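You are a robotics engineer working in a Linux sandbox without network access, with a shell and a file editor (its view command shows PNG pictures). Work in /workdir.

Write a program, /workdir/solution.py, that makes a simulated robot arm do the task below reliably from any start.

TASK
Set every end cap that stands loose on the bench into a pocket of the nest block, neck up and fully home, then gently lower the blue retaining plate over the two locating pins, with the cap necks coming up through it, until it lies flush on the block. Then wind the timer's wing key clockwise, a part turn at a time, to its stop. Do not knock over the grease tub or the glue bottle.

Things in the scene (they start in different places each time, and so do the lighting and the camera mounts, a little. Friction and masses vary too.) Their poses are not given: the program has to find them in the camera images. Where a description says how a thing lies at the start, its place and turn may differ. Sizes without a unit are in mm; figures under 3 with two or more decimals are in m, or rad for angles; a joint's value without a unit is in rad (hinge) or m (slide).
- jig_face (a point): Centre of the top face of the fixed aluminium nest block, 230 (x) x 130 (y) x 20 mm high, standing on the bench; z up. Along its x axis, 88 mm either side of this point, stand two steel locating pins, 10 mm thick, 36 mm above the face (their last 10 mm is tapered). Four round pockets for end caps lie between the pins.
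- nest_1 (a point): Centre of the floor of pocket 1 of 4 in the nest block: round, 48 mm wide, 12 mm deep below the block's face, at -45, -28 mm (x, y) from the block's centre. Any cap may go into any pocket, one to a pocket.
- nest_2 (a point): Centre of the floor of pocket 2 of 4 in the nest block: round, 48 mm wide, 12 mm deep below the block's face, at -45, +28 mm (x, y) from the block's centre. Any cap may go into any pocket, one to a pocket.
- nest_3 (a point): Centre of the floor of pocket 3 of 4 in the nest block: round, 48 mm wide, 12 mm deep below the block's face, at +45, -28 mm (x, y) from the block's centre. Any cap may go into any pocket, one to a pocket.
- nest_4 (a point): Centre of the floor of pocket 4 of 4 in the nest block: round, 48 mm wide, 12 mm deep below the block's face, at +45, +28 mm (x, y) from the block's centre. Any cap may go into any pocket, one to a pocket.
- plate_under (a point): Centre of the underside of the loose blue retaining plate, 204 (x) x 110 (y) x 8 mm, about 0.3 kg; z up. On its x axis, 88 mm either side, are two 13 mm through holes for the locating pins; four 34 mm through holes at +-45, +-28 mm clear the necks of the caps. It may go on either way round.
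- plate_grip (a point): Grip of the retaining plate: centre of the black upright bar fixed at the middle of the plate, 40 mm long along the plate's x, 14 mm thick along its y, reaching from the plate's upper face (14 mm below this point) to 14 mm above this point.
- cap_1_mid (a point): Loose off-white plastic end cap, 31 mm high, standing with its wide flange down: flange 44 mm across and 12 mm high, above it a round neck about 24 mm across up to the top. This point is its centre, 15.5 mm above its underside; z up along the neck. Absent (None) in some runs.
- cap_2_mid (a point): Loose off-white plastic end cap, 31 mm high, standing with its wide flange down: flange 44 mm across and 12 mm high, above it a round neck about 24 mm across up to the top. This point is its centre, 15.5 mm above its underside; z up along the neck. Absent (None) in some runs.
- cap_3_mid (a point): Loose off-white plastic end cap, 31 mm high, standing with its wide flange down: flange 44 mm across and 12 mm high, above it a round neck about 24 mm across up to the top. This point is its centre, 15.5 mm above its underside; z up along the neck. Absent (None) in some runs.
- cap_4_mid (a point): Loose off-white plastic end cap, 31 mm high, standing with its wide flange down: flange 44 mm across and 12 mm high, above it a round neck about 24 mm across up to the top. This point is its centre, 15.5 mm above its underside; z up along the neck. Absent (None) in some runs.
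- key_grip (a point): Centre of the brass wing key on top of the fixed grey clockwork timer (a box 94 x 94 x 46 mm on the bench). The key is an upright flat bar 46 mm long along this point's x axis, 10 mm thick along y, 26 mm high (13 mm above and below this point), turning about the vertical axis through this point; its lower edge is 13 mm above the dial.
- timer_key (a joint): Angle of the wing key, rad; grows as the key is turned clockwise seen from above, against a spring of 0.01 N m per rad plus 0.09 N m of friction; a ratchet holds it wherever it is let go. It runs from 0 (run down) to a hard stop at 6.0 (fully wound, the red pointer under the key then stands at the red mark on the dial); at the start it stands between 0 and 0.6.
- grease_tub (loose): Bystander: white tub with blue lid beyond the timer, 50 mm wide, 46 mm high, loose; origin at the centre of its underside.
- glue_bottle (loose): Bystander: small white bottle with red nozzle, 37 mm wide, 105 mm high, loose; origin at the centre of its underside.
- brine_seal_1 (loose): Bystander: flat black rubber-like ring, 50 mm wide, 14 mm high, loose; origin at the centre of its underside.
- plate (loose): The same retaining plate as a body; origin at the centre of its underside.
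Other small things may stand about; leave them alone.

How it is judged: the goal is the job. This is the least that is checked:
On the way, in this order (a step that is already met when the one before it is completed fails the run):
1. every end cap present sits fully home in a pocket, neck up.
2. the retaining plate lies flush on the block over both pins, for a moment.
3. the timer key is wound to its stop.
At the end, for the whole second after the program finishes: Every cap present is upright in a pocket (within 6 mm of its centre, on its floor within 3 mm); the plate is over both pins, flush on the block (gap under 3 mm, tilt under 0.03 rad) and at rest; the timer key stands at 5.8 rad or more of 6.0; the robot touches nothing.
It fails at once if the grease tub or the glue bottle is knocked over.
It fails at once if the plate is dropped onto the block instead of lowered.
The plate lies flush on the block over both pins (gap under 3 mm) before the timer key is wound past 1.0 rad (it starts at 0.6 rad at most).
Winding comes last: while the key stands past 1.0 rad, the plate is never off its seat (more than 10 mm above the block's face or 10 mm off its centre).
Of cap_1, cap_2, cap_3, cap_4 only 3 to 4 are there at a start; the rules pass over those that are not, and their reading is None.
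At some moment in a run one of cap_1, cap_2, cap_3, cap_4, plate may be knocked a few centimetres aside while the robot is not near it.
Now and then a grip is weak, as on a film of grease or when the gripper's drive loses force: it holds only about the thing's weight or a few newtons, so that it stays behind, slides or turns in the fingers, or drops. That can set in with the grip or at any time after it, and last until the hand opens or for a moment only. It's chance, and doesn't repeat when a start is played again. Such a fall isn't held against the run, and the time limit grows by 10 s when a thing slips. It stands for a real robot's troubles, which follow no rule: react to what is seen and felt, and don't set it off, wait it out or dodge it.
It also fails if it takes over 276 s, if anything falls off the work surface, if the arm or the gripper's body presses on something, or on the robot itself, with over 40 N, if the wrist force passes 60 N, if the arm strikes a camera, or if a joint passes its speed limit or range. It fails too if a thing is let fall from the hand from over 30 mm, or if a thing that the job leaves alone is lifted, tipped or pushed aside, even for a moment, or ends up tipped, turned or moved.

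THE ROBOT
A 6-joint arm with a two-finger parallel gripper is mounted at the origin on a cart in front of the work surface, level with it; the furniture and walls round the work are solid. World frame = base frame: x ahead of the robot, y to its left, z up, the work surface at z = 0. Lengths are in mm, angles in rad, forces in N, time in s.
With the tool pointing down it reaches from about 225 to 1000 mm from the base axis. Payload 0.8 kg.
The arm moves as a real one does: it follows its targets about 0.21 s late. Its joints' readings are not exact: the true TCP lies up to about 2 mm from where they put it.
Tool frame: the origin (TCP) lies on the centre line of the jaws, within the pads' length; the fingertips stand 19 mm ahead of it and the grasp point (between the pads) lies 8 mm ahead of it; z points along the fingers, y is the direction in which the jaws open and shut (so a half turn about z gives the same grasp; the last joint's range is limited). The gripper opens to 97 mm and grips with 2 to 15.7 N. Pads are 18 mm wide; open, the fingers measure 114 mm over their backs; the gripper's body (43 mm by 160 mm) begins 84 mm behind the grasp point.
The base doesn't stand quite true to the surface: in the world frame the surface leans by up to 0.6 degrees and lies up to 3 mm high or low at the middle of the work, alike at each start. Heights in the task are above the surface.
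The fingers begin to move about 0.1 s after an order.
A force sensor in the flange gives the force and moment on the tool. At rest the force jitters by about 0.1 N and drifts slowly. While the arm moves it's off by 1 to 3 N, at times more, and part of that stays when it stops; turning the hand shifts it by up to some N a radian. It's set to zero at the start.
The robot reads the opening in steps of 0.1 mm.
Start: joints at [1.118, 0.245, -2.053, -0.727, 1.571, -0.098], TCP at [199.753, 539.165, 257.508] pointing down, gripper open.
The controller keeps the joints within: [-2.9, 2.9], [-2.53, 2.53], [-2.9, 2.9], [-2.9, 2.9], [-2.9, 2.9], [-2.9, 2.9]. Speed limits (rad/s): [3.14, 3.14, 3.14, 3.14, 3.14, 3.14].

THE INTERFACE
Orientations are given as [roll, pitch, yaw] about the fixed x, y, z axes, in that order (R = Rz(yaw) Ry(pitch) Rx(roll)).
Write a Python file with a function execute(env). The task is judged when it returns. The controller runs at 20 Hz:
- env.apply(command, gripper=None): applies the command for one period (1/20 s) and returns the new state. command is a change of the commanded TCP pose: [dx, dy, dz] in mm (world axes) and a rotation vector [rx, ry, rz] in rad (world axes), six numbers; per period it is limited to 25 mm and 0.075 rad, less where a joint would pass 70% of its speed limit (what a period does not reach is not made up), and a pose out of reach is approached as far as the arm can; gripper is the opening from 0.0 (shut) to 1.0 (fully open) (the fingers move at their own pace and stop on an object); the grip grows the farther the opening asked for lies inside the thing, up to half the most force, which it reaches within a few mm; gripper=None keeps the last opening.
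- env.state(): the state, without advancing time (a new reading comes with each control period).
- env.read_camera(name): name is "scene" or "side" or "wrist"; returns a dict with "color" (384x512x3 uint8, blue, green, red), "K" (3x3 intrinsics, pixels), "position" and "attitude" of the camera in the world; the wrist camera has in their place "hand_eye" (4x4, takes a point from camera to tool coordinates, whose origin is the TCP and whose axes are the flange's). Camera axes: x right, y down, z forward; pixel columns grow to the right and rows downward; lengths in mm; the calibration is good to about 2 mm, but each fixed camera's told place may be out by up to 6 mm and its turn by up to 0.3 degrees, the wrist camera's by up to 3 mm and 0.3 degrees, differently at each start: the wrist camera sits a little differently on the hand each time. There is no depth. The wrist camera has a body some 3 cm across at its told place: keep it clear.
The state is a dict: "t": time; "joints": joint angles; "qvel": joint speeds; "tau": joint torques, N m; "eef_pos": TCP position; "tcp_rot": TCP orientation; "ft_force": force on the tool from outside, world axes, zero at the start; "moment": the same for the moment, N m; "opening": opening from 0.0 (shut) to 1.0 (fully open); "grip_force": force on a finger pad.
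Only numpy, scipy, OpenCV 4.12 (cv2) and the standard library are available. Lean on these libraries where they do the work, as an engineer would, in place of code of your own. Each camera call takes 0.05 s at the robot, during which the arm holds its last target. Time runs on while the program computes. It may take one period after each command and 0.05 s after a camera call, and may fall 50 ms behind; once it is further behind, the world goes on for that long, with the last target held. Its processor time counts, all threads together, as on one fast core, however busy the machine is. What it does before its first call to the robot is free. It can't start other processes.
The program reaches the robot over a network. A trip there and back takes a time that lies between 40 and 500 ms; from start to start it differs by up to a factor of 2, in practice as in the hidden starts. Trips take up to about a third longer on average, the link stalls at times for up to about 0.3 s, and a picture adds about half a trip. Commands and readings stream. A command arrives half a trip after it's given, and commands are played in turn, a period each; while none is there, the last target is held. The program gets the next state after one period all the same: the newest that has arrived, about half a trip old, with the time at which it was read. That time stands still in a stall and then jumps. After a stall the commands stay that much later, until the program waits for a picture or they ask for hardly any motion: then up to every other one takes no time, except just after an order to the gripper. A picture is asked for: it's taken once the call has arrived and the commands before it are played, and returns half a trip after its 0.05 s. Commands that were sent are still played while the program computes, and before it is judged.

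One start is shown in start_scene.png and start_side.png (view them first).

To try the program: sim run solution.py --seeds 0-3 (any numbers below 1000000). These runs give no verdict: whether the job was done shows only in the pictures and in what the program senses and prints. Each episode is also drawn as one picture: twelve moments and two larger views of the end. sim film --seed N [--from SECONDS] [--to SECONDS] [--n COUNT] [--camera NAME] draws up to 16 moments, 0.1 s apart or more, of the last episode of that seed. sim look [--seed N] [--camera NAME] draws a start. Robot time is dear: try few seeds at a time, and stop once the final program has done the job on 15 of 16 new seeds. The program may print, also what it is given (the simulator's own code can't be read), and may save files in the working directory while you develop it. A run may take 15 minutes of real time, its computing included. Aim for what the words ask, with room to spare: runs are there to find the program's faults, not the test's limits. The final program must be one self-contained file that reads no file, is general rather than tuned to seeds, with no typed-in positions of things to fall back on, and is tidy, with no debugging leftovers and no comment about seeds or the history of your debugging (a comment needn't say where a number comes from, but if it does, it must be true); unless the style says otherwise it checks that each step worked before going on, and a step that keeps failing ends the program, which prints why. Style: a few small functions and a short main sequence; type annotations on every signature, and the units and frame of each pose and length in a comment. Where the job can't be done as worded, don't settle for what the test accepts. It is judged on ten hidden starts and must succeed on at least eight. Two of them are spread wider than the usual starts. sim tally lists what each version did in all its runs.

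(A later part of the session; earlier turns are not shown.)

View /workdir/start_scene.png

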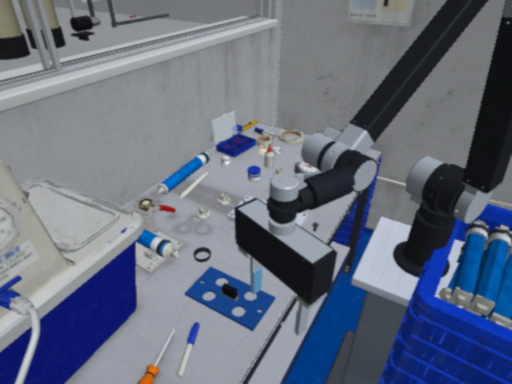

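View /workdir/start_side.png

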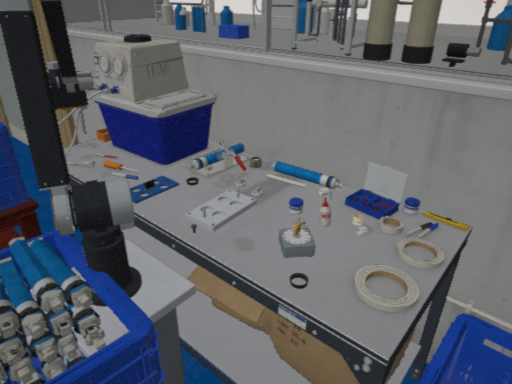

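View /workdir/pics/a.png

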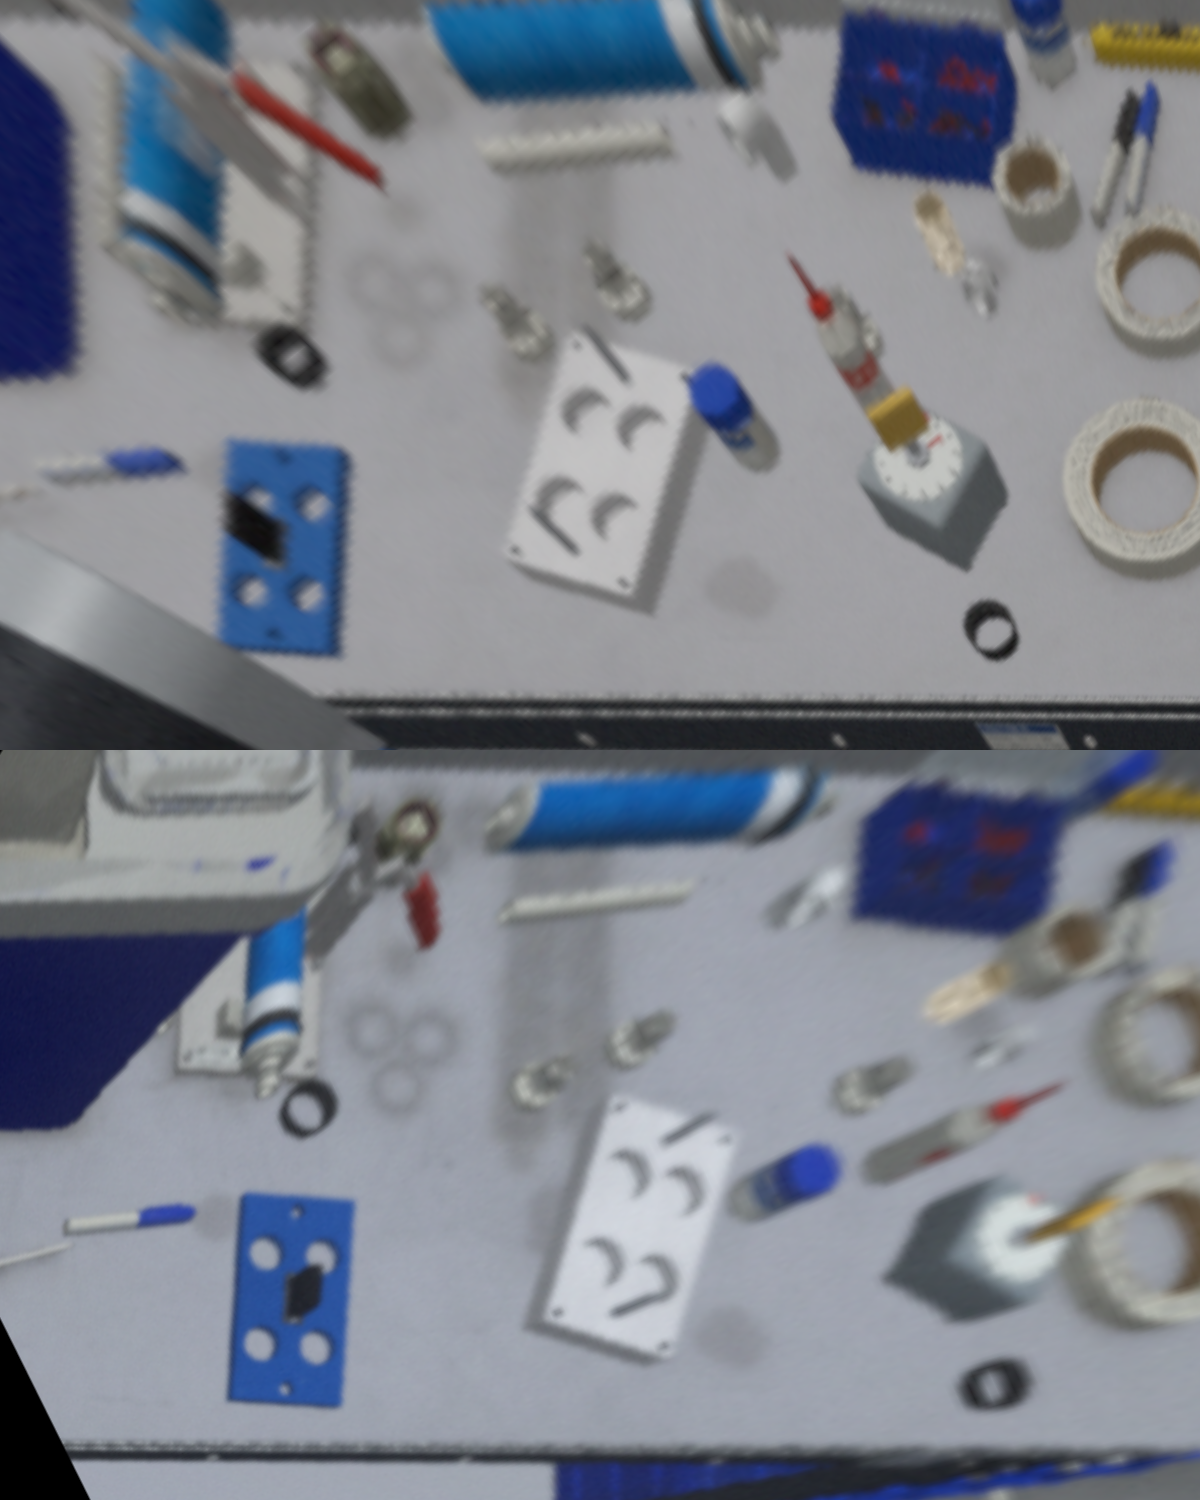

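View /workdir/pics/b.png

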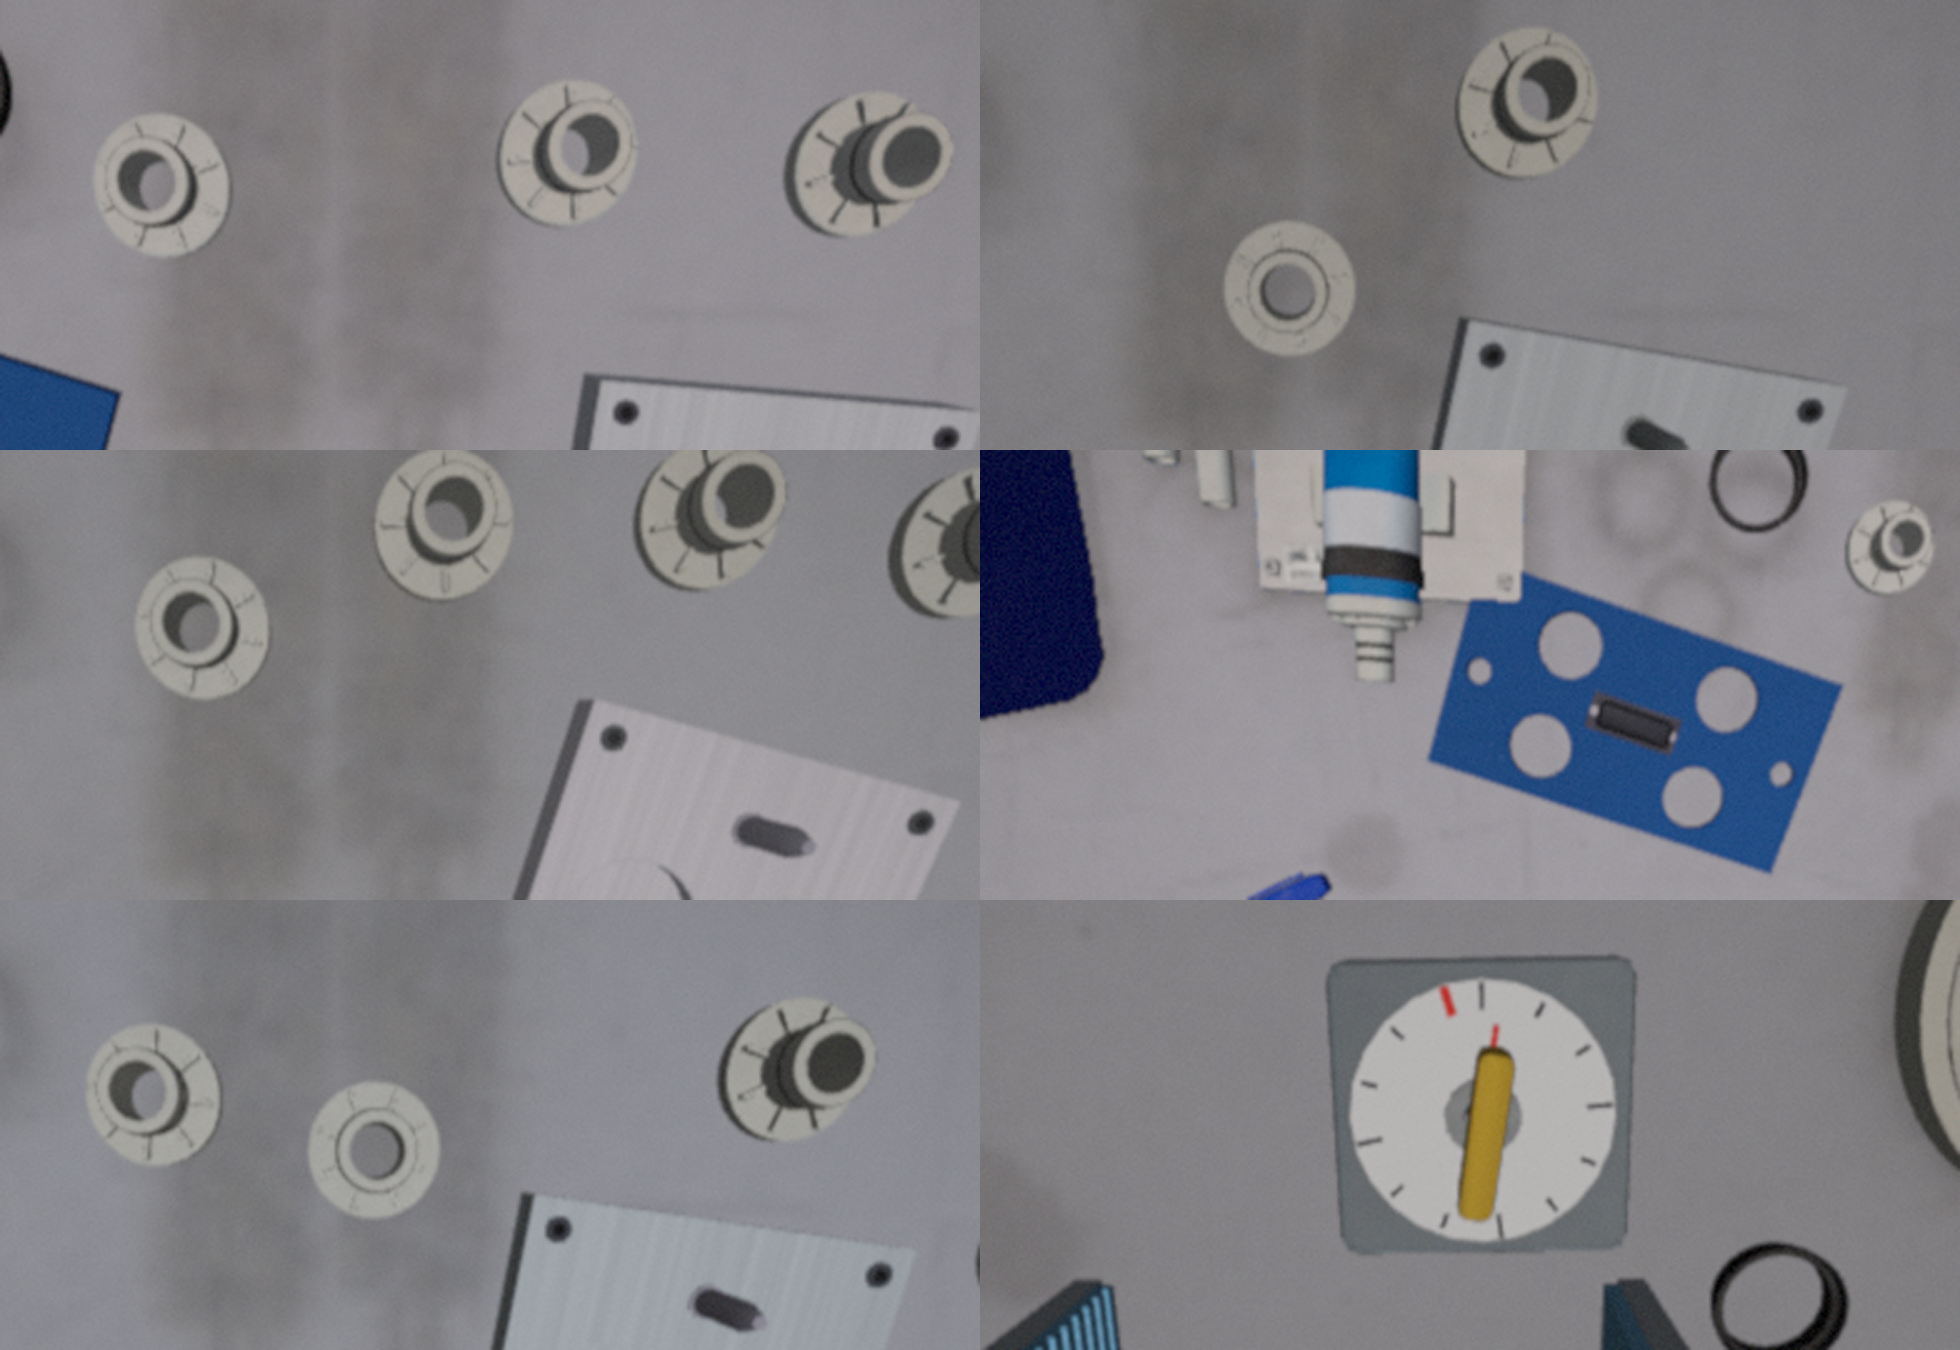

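```bash
cd /workdir; cat > dev/v.py <<'E'
import sys; sys.path.insert(0,'dev')
from lib import *
from scipy import ndimage as ni
np.set_printoptions(precision=1,suppress=True)
rows=[]
for f in sorted(glob.glob('dev/sw*.pkl')):
    o=pickle.load(open(f,'rb'))
    for i in (1,2,4):
        g=ortho(o[i][1],o[i][2],20).mean(2).astype(np.float32)
        L=np.log(g+10)
        d=cv2.GaussianBlur(L,(0,0),8)-cv2.GaussianBlur(L,(0,0),2.5)
        pk=np.argwhere((d==ni.maximum_filter(d,15))&(d>0.25))
        pk=pk[(abs(pk[:,1]-650)<130)&(pk[:,0]>220)&(pk[:,0]<540)]
        D=np.linalg.norm(pk[:,None]-pk,axis=2)
        print(f,i,len(pk),d[pk[:,0],pk[:,1]].round(2)*100,np.sort(D[(D>104)&(D<118)|(D>204)&(D<218)])[::2])
    r=[]
    for i in (1,3):
        im=o[i][1]['color'].astype(np.float32); im=cv2.GaussianBlur(im,(0,0),1)
        y=np.log((im[...,1]+im[...,2])/2+5)-np.log(im[...,0]+5)
        y-=np.median(y)
        r.append(np.clip(128+y*800,0,255)); r.append(np.clip(im.mean(2)*1.3,0,255))
    rows.append(np.hstack(r))
cv2.imwrite('pics/a.png',np.vstack(rows).astype(np.uint8))
E
python3 dev/v.py
```

View /workdir/pics/a.png

```text
dev/sw0.pkl 1 7 [48. 50. 41. 30. 32. 45. 43.] [109.4 209.8]
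dev/sw0.pkl 2 10 [63. 52. 49. 47. 28. 67. 29. 41. 31. 44.] [109.4 115.1 209.7 215.6 218. ]
dev/sw0.pkl 4 14 [63. 66. 66. 62. 66. 49. 31. 31. 31. 29. 59. 59. 38. 53.] [105.6 110.4 110.4 114.5 116.9 117.  204.6 209.8 209.8 209.9 210.6]
dev/sw1.pkl 1 7 [44. 41. 44. 27. 37. 43. 38.] [108.7 109.1 207.9]
dev/sw1.pkl 2 13 [52. 64. 48. 60. 31. 68. 68. 34. 28. 53. 48. 40. 35.] [107.2 108.1 108.7 109.6 110.5 111.4 111.7 111.9 112.3 114.8 205.  206.3
 207.6 207.9 213.2 215.6 217.3]
dev/sw1.pkl 4 10 [63. 71. 70. 42. 42. 43. 48. 31. 36. 44.] [114.2 116.1 208.9]
dev/sw2.pkl 1 12 [50. 51. 55. 28. 38. 29. 59. 45. 29. 30. 27. 46.] [105.  105.6 106.2 107.7 109.  110.5 116.  208.  209.3 209.5]
dev/sw2.pkl 2 17 [65. 52. 64. 47. 50. 25. 25. 29. 68. 68. 33. 29. 49. 49. 40. 43. 25.] [106.2 109.  109.  110.8 111.2 112.6 115.  117.7 207.9 207.9 209.4 210.6
 212.8 214.7 214.9 215.4 216.2 216.9 217.2]
dev/sw2.pkl 4 16 [63. 71. 70. 69. 53. 64. 33. 34. 42. 48. 61. 26. 32. 49. 56. 28.] [104.4 107.2 109.5 110.  111.6 116.8 117.2 205.7 207.1 208.3 210.  211.1
 213.8 214.4 214.8 216.7 217.9]
dev/sw3.pkl 1 12 [30. 49. 51. 51. 27. 34. 54. 46. 37. 28. 46. 26.] [109.7 109.7 116.7 208.  209.1 209.1]
dev/sw3.pkl 2 28 [61. 32. 63. 51. 30. 48. 56. 29. 31. 30. 33. 28. 29. 66. 30. 66. 29. 29.
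 36. 30. 30. 31. 29. 50. 48. 39. 28. 43.] [104.1 104.7 105.2 106.1 106.4 106.5 106.5 107.5 107.7 108.5 109.5 109.7
 110.3 112.6 113.  113.3 113.4 113.6 115.1 115.8 116.  116.1 116.1 116.2
 116.2 117.6 117.7 204.2 204.5 204.5 204.7 206.  206.2 206.2 206.5 206.7
 207.  207.1 207.1 208.  208.1 208.2 208.7 208.7 208.9 209.  209.2 209.6
 209.8 209.9 210.6 211.  211.5 211.7 212.3 212.7 213.3 214.8 215.  215.6
 215.6 216.4 217. ]
dev/sw3.pkl 4 15 [64. 62. 62. 68. 65. 65. 26. 27. 38. 56. 62. 33. 46. 57. 26.] [104.6 105.9 111.9 114.6 115.4 115.9 207.5 211.1 213.9 214.  217.2]
```

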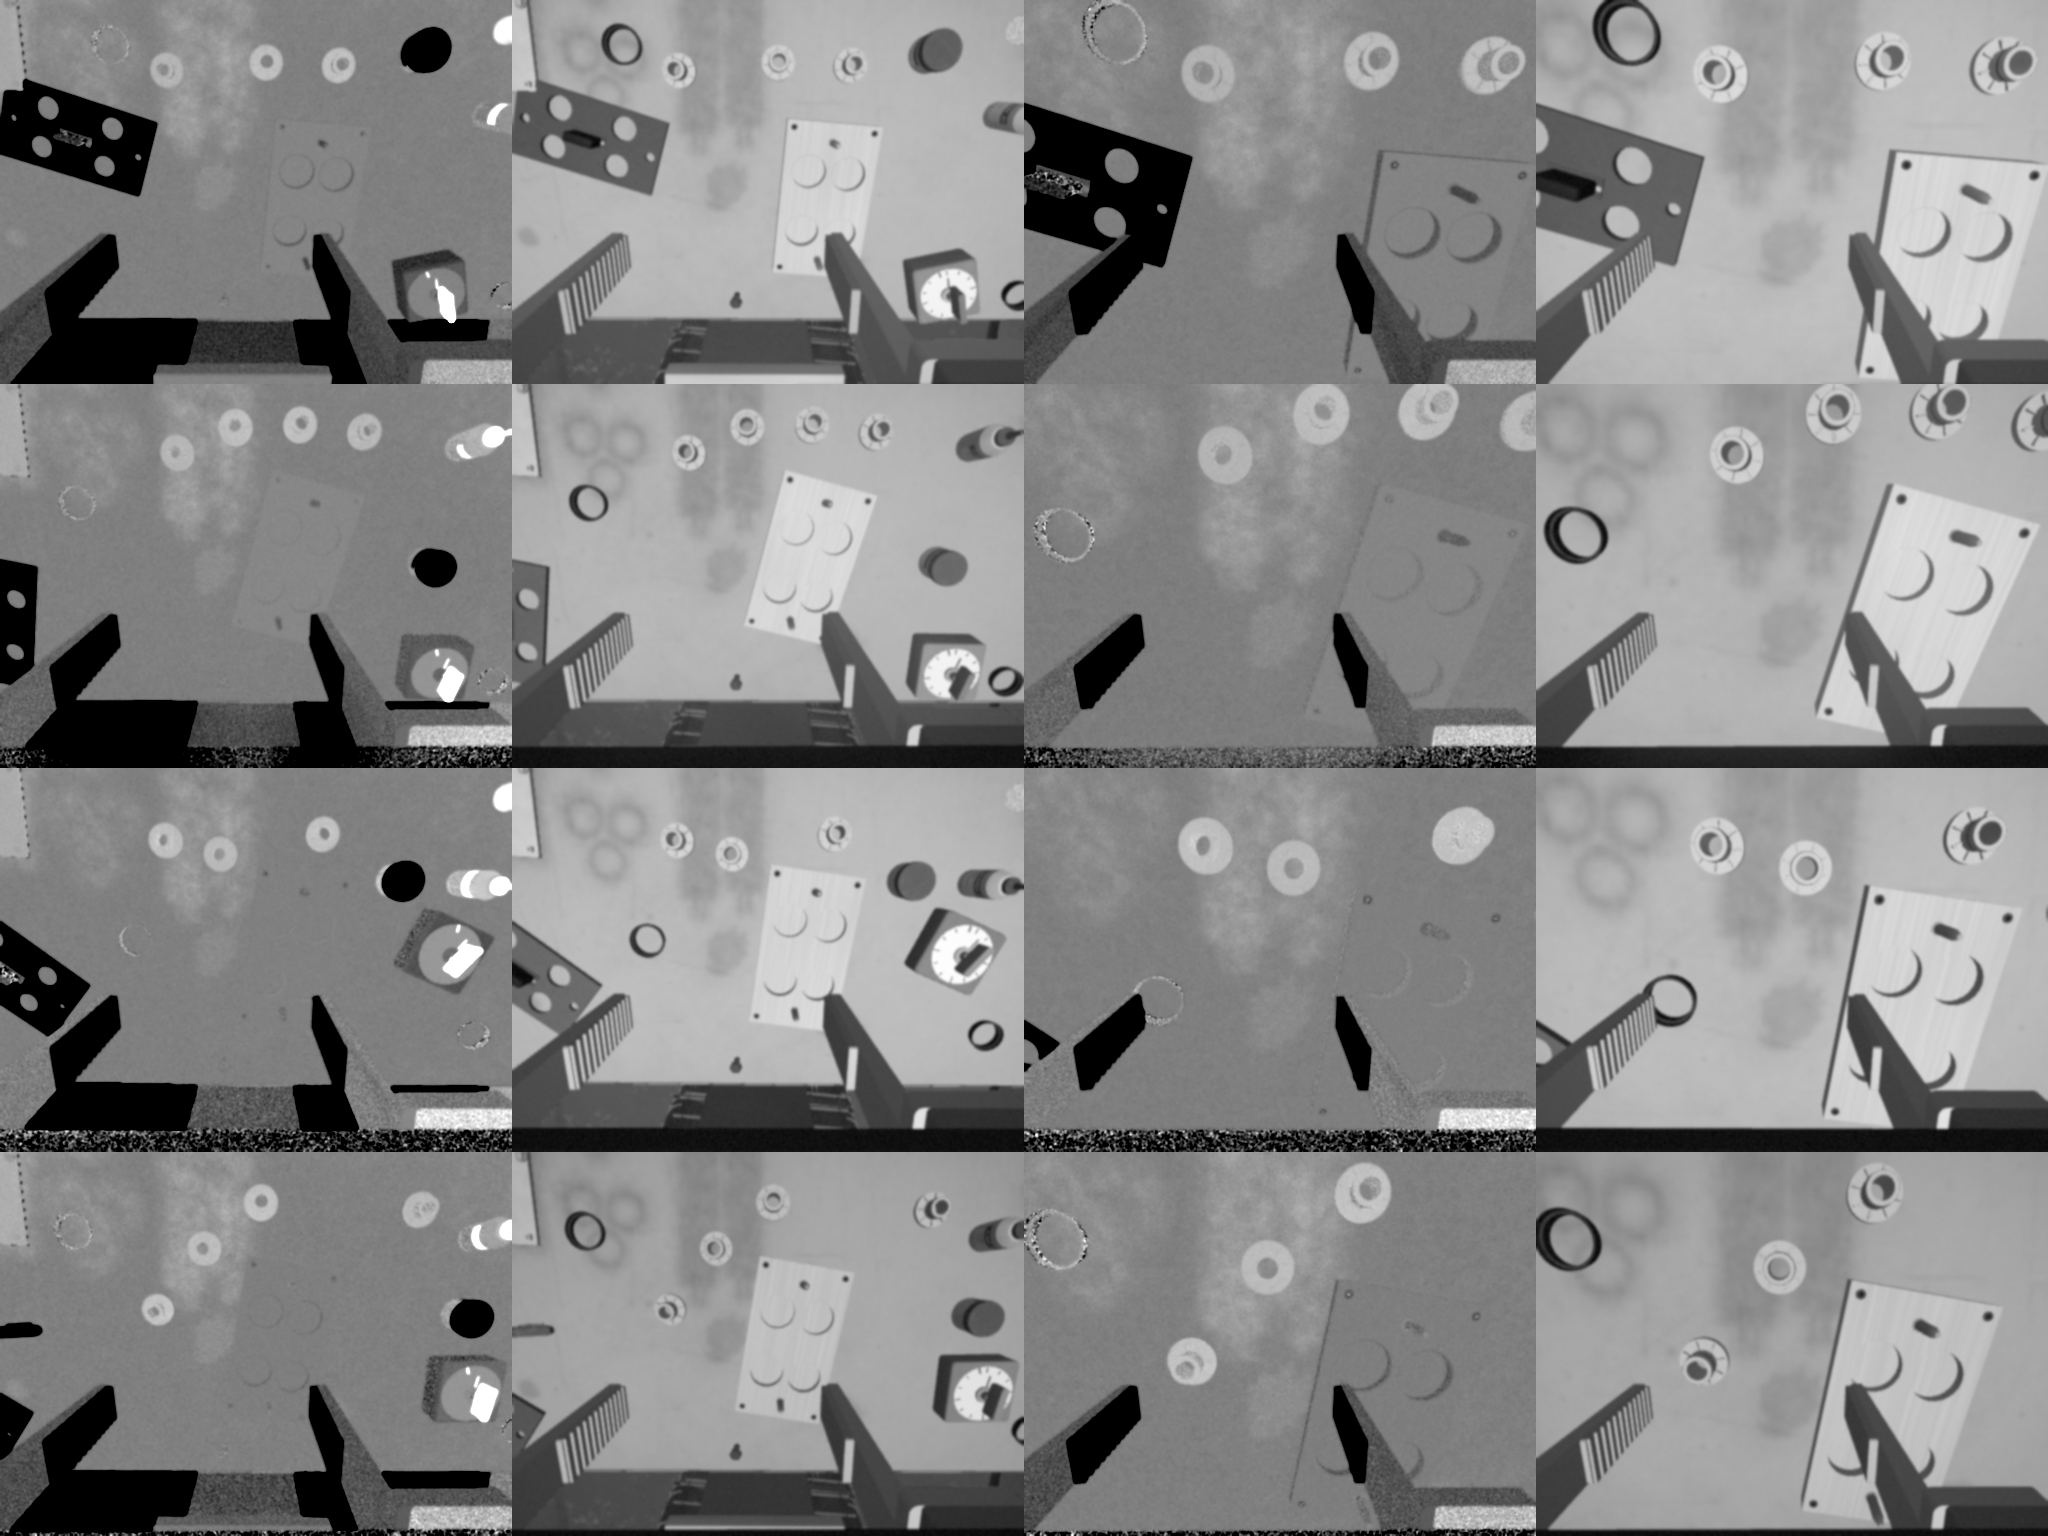

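```bash
cd /workdir; cat > dev/core.py <<'E'
from __future__ import annotations

from dataclasses import dataclass
from itertools import permutations
from typing import Any, Callable

import cv2
import numpy as np
from scipy import ndimage
from scipy.optimize import least_squares
from scipy.spatial.transform import Rotation

Array = np.ndarray
cv2.setNumThreads(1)

PERIOD = 0.05
JAW_SPAN = 97.0
FINGERTIP = 19.0
BLOCK_HEIGHT = 20.0
BOLTS = np.array([[105.0, 55, 0], [105, -55, 0], [-105, -55, 0], [-105, 55, 0]])
POCKETS = np.array([[45.0, 28, -12], [45, -28, -12], [-45, -28, -12], [-45, 28, -12]])
SURVEY = [(440, 310), (600, 130), (600, -170), (440, -270), (450, 0)]
SURVEY_HEIGHT = 330.0


class Failure(Exception):
    pass


def frame(position, yaw=0.0):
    return shifted(np.eye(4), np.r_[position, 0, 0, yaw])


def shifted(pose, change):
    step = np.eye(4)
    step[:3, :3] = Rotation.from_rotvec(change[3:]).as_matrix()
    step[:3, 3] = change[:3]
    return pose @ step


def transform(pose, points):
    return points @ pose[:3, :3].T + pose[:3, 3]


def heading(pose):
    return float(np.arctan2(pose[1, 0], pose[0, 0]))


def nearest_turn(angle, near, period=np.pi):
    return angle + period * round((near - angle) / period)


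def hand_rotation(hand):
    return Rotation.from_euler("xyz", [np.pi, hand[4], hand[3]])


@dataclass
class View:
    image: Array
    K: Array
    tool: Array
    hand_eye: Array
    gap: float

    @property
    def camera(self):
        return self.tool @ self.hand_eye

    def project(self, points):
        pixels = transform(np.linalg.inv(self.camera), points) @ self.K.T
        return pixels[..., :2] / pixels[..., 2:]

    def clear(self):
        mask = np.zeros(self.image.shape[:2], np.uint8)
        mask[2:335, 2:-2] = 1
        for side in (-1, 1):
            finger = [(x * half, side * (self.gap / 2 + y), z) for x in (-1, 1)
                      for half, back, z in ((11, 10, 21), (14, 14, -60)) for y in (-1.5, back)]
            outline = self.project(transform(self.tool, np.array(finger)))
            cv2.fillConvexPoly(mask, cv2.convexHull(outline.astype(np.int32)), 0)
        return mask

    def plan(self, channel, centre, half, step=1.0):
        """Top view; row i, column j is at centre + step*(i - n, j - n)"""
        n = round(half / step)
        grid = np.array([[0, step, centre[0] - n * step], [step, 0, centre[1] - n * step], [0, 0, centre[2]], [0, 0, 1]])
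        warp = self.K @ np.linalg.inv(self.camera)[:3] @ grid
        size, flags = (2 * n + 1, 2 * n + 1), cv2.WARP_INVERSE_MAP | cv2.INTER_LINEAR
        values = cv2.warpPerspective(channel, warp, size, flags=flags, borderMode=cv2.BORDER_REPLICATE)
        seen = cv2.warpPerspective(self.clear(), warp, size, flags=flags)
        return values, seen, grid[:3, [1, 0, 2]]


class Arm:
    def __init__(self, env):
        self.env = env
        self.state = env.state()
        self.hand = self.measured(0.0)
        self.hand_eye = None

    def measured(self, near):
        _, pitch, yaw = self.state["tcp_rot"]
        return np.r_[self.state["eef_pos"], nearest_turn(yaw, near, 2 * np.pi), pitch]

    @property
    def gap(self):
        return self.state["opening"] * JAW_SPAN

    def hold(self, seconds, gap=None):
        for _ in range(round(seconds / PERIOD)):
            self.state = self.env.apply(np.zeros(6), None if gap is None else gap / JAW_SPAN)

    def glide(self, goal, speed=400.0, spin=1.4):
        start, change = self.hand, np.asarray(goal, float) - self.hand
        distance = np.linalg.norm(change[:3])
        seconds = max(1.5 * distance / speed, 1.5 * np.linalg.norm(change[3:]) / spin, np.sqrt(6 * distance / 1500), 0.15)
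        for u in np.linspace(0, 1, int(seconds / PERIOD) + 2)[1:]:
            hand = start + change * u * u * (3 - 2 * u)
            turn = hand_rotation(hand) * hand_rotation(self.hand).inv()
            self.state = self.env.apply(np.r_[hand[:3] - self.hand[:3], turn.as_rotvec()])
            self.hand = hand

    def settle(self):
        for _ in range(30):
            self.hold(PERIOD)
            error = self.measured(self.hand[3]) - self.hand
            if np.linalg.norm(error[:3]) < 2.5 and abs(error[3]) < 0.02 and np.abs(self.state["qvel"]).max() < 0.01:
                break

    def look(self):
        self.settle()
        shot = self.env.read_camera("wrist")
        self.hold(PERIOD)
        if self.hand_eye is None:
            self.hand_eye = shot["hand_eye"]
        tool = frame(self.state["eef_pos"])
        tool[:3, :3] = Rotation.from_euler("xyz", self.state["tcp_rot"]).as_matrix()
        return View(shot["color"].astype(np.float32), shot["K"], tool, self.hand_eye, self.gap)

    def viewpoint(self, target, yaw, distance, pitch=0.0, ray=(-0.06, -0.14, 1.0)):
        hand = np.array([0, 0, 0, yaw, pitch], float)
        hand[:3] = target - hand_rotation(hand).apply(transform(self.hand_eye, distance * np.array(ray)))
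        return hand


def brightness(view):
    return np.log(view.image.mean(axis=2) + 10)


def spot_response(values, seen, inner, ring, step):
    """Mean inside a disk minus mean in the ring round it"""
    n = int(ring[1] / step) + 1
    radius = step * np.hypot(*np.mgrid[-n:n + 1, -n:n + 1])
    disk, rim = radius <= inner, (radius >= ring[0]) & (radius <= ring[1])
    response = cv2.filter2D(values, -1, (disk / disk.sum() - rim / rim.sum()).astype(np.float32))
    return response * cv2.erode(seen, disk.astype(np.uint8))


def peaks(response, least, size):
    cells = np.argwhere((response == ndimage.maximum_filter(response, size)) & (response > least))
    return cells[np.argsort(-response[tuple(cells.T)])]


def find_rectangle(response, grid, size, least):
    step = grid[0, 0]
    spots = peaks(response, least, 7)[:60]
    spread = np.minimum(ndimage.maximum_filter(response, int(7 / step) | 1), 2 * least)
    best = (0.0, np.eye(4))
    for a, b in permutations(spots, 2):
        length = np.hypot(*(b - a))
        if abs(length * step - size[0]) < 4:
            across = np.array([a[1] - b[1], b[0] - a[0]]) / length * size[1] / step
            corners = np.array([a, b, a + across, b + across])
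            score = ndimage.map_coordinates(spread, corners.T, order=0).mean() / (2 * least)
            if score > best[0]:
                best = (score, frame(grid @ np.r_[corners.mean(axis=0), 1], np.arctan2(*(b - a)[::-1])))
    return best


def beneath(view, z):
    return np.r_[view.tool[:2, 3], z]


def find_block(view):
    values, seen, grid = view.plan(-brightness(view), beneath(view, BLOCK_HEIGHT), 320, 1.5)
    n = 8
    radius = 1.5 * np.hypot(*np.mgrid[-n:n + 1, -n:n + 1])
    darkest_rim = cv2.dilate(values, ((radius > 7) & (radius < 8.6)).astype(np.uint8))
    response = (cv2.blur(values, (3, 3)) - darkest_rim) * seen
    return find_rectangle(response, grid, (210, 110), 0.2)


def bolt_pixel(view, bolt):
    for half in (9.0, 7.0, 7.0):
        values, seen, grid = view.plan(view.image.mean(axis=2), bolt, half, 0.25)
        if not seen.all():
            return None
        face = np.percentile(values, 70)
        dark = np.clip(0.85 - values / face, 0, 0.35)
        if not 35 < (dark > 0.15).sum() / 16 < 100:
            return None
        bolt = grid @ np.r_[ndimage.center_of_mass(dark), 1]
    return view.project(bolt)


def calibrate(views, block):
    told = views[0].hand_eye
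    sightings = [(view, bolt, pixel) for view in views for bolt in BOLTS
                 if (pixel := bolt_pixel(view, transform(block, bolt))) is not None]
    sigma = np.array([2, 2, 2, 0.004, 0.004, 0.004, 20, 20, 2.5, 0.008, 0.008, 0.1])

    def residuals(u):
        for view in views:
            view.hand_eye = shifted(told, u[:6] * sigma[:6])
        pose = shifted(block, u[6:] * sigma[6:])
        misses = [view.project(transform(pose, bolt)) - pixel for view, bolt, pixel in sightings]
        return np.r_[np.ravel(misses) / 0.3, u]

    u = least_squares(residuals, np.zeros(12), loss="soft_l1", f_scale=2.0).x
    r = residuals(u)
    print("calib", len(sightings), (u * sigma).round(4), "rms", 0.3 * r[:-12].std())
    return views[0].hand_eye, shifted(block, u[6:] * sigma[6:])
E
cat > dev/rec.py <<'E'
import pickle, os, time, numpy as np
class Rec:
    def __init__(s, env): s.env=env; s.shots=[]; s.log=[]; s.pending=None; s.g=1.0
    def state(s): return s.env.state()
    def apply(s,c,gripper=None):
        st=s.env.apply(c,gripper)
        if gripper is not None: s.g=gripper
        s.log.append((np.array(c),s.g,st))
        if s.pending is not None: s.shots.append((s.pending,st)); s.pending=None
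        return st
    def read_camera(s,n):
        s.pending=s.env.read_camera(n); return s.pending
    def save(s,tag):
        os.makedirs('/workdir/dev/rec',exist_ok=True)
        k=len(os.listdir('/workdir/dev/rec'))
        name=f'/workdir/dev/rec/{k:03d}_{tag}_{time.time_ns()//1000%1000}.pkl'
        pickle.dump((s.shots,s.log),open(name,'wb')); print('saved',name)
E
cat > dev/t1.py <<'E'
import sys; sys.path.insert(0,'dev')
from core import *
import pickle,glob
from lib import tool
def mk(c,s): return View(c['color'].astype(np.float32),c['K'],tool(s),c['hand_eye'],s['opening']*97)
if __name__=='__main__':
  import time
  ims=[]
  for f in sorted(glob.glob('dev/s[vw]*.pkl')):
    o=pickle.load(open(f,'rb'))
    vs=[mk(c,s) for n,c,s in o if n=='wrist']
    t=time.time()
    r=[find_block(v) for v in vs]
    print(f,[(round(float(s),2),p[:2,3].round().tolist()) for s,p in r],time.time()-t)
    calibrate(vs,max(r,key=lambda x:x[0])[1])
    ims.append((vs[1].image*(0.5+0.5*vs[1].clear()[...,None])))
  cv2.imwrite('pics/a.png',np.hstack(ims[:3]))
E
python3 dev/t1.py
```

View /workdir/pics/a.png

```text
dev/sv0_2998.pkl [(0.0, [0.0, 0.0]), (1.0, [470.0, -20.0]), (0.5, [471.0, -21.0])] 0.04049110412597656
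calib 7 [-1.7800e-02  1.9920e-01 -7.4670e-01 -9.0000e-04  3.6000e-03 -2.7000e-03
  2.2430e-01 -1.7225e+00 -1.2254e+00  1.7000e-03 -5.8000e-03  3.9000e-03] rms 0.15122859892350077
dev/sv1_4613.pkl [(0.0, [0.0, 0.0]), (0.0, [0.0, 0.0]), (0.0, [0.0, 0.0])] 0.030495643615722656
calib 0 [0. 0. 0. 0. 0. 0. 0. 0. 0. 0. 0. 0.] rms nan
dev/sv2_2526.pkl [(0.0, [0.0, 0.0]), (0.75, [474.0, -24.0]), (0.5, [476.0, -27.0])] 0.03084278106689453
calib 6 [ 8.6000e-03  2.4040e-01 -9.7660e-01 -1.8000e-03 -1.0000e-03 -7.1000e-03
 -1.7565e+00  4.9120e-01 -1.5997e+00  7.0000e-04 -1.1200e-02  1.3400e-02] rms 0.12292144400138283
dev/sv3_3478.pkl [(0.0, [0.0, 0.0]), (1.0, [478.0, 63.0]), (0.0, [0.0, 0.0])] 0.030597925186157227
calib 5 [ 3.7000e-03  1.8510e-01 -7.4270e-01 -1.0000e-04  1.0000e-03 -4.0000e-03
  8.9310e-01 -3.9060e-01 -1.2134e+00 -1.8000e-03  1.3000e-03  2.6000e-03] rms 0.08413891317620653
dev/sw0.pkl [(0.5, [471.0, -104.0]), (0.75, [472.0, -104.0]), (0.75, [473.0, -104.0]), (0.0, [0.0, 0.0]), (1.0, [472.0, -104.0]), (0.5, [472.0, -104.0]), (0.0, [0.0, 0.0])] 0.0639042854309082
calib 13 [-0.2012 -0.652  -0.1497 -0.0017  0.0008 -0.0034 -0.1326 -0.1356  0.0289
  0.0018  0.0016  0.0052] rms 0.15054019856127795
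dev/sw1.pkl [(0.5, [506.0, -75.0]), (0.75, [508.0, -77.0]), (1.0, [507.0, -81.0]), (0.75, [508.0, -76.0]), (0.0, [0.0, 0.0]), (0.75, [504.0, -77.0]), (0.0, [0.0, 0.0])] 0.06201887130737305
calib 16 [ 1.0084e+00  3.3920e-01 -1.5195e+00 -1.4000e-03 -7.0000e-04 -2.1000e-03
  2.0617e+00 -2.3361e+00 -2.5643e+00 -1.6000e-03  3.0000e-03 -6.0000e-04] rms 0.23287999064094303
dev/sw2.pkl [(0.5, [496.0, -71.0]), (0.75, [499.0, -74.0]), (1.0, [500.0, -76.0]), (0.0, [0.0, 0.0]), (0.0, [0.0, 0.0]), (0.75, [494.0, -71.0]), (0.0, [0.0, 0.0])] 0.06142258644104004
calib 17 [ 8.3500e-02  1.6344e+00 -8.6790e-01 -2.7000e-03 -2.0000e-04 -7.3000e-03
  5.1834e+00 -1.8994e+00 -2.0457e+00 -3.2000e-03  4.6000e-03  3.6000e-03] rms 0.22414992650085916
dev/sw3.pkl [(0.5, [486.0, -55.0]), (1.0, [487.0, -55.0]), (1.0, [488.0, -57.0]), (0.0, [0.0, 0.0]), (0.75, [487.0, -55.0]), (0.75, [487.0, -57.0]), (0.0, [0.0, 0.0])] 0.06030631065368652
calib 16 [ 1.810e+00 -4.098e-01 -6.315e-01  1.000e-04 -1.800e-03 -2.400e-03
 -5.930e-01  7.676e-01 -7.971e-01 -1.900e-03  2.100e-03  2.300e-03] rms 0.20961499344880355
numpy/_core/_methods.py:222: RuntimeWarning: Degrees of freedom <= 0 for slice
  ret = _var(a, axis=axis, dtype=dtype, out=out, ddof=ddof,
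numpy/_core/_methods.py:180: RuntimeWarning: invalid value encountered in divide
  arrmean = um.true_divide(arrmean, div, out=arrmean,
numpy/_core/_methods.py:214: RuntimeWarning: invalid value encountered in scalar divide
  ret = ret.dtype.type(ret / rcount)
[ WARN:0@1.710] global loadsave.cpp:1063 imwrite_ Unsupported depth image for selected encoder is fallbacked to CV_8U.
```

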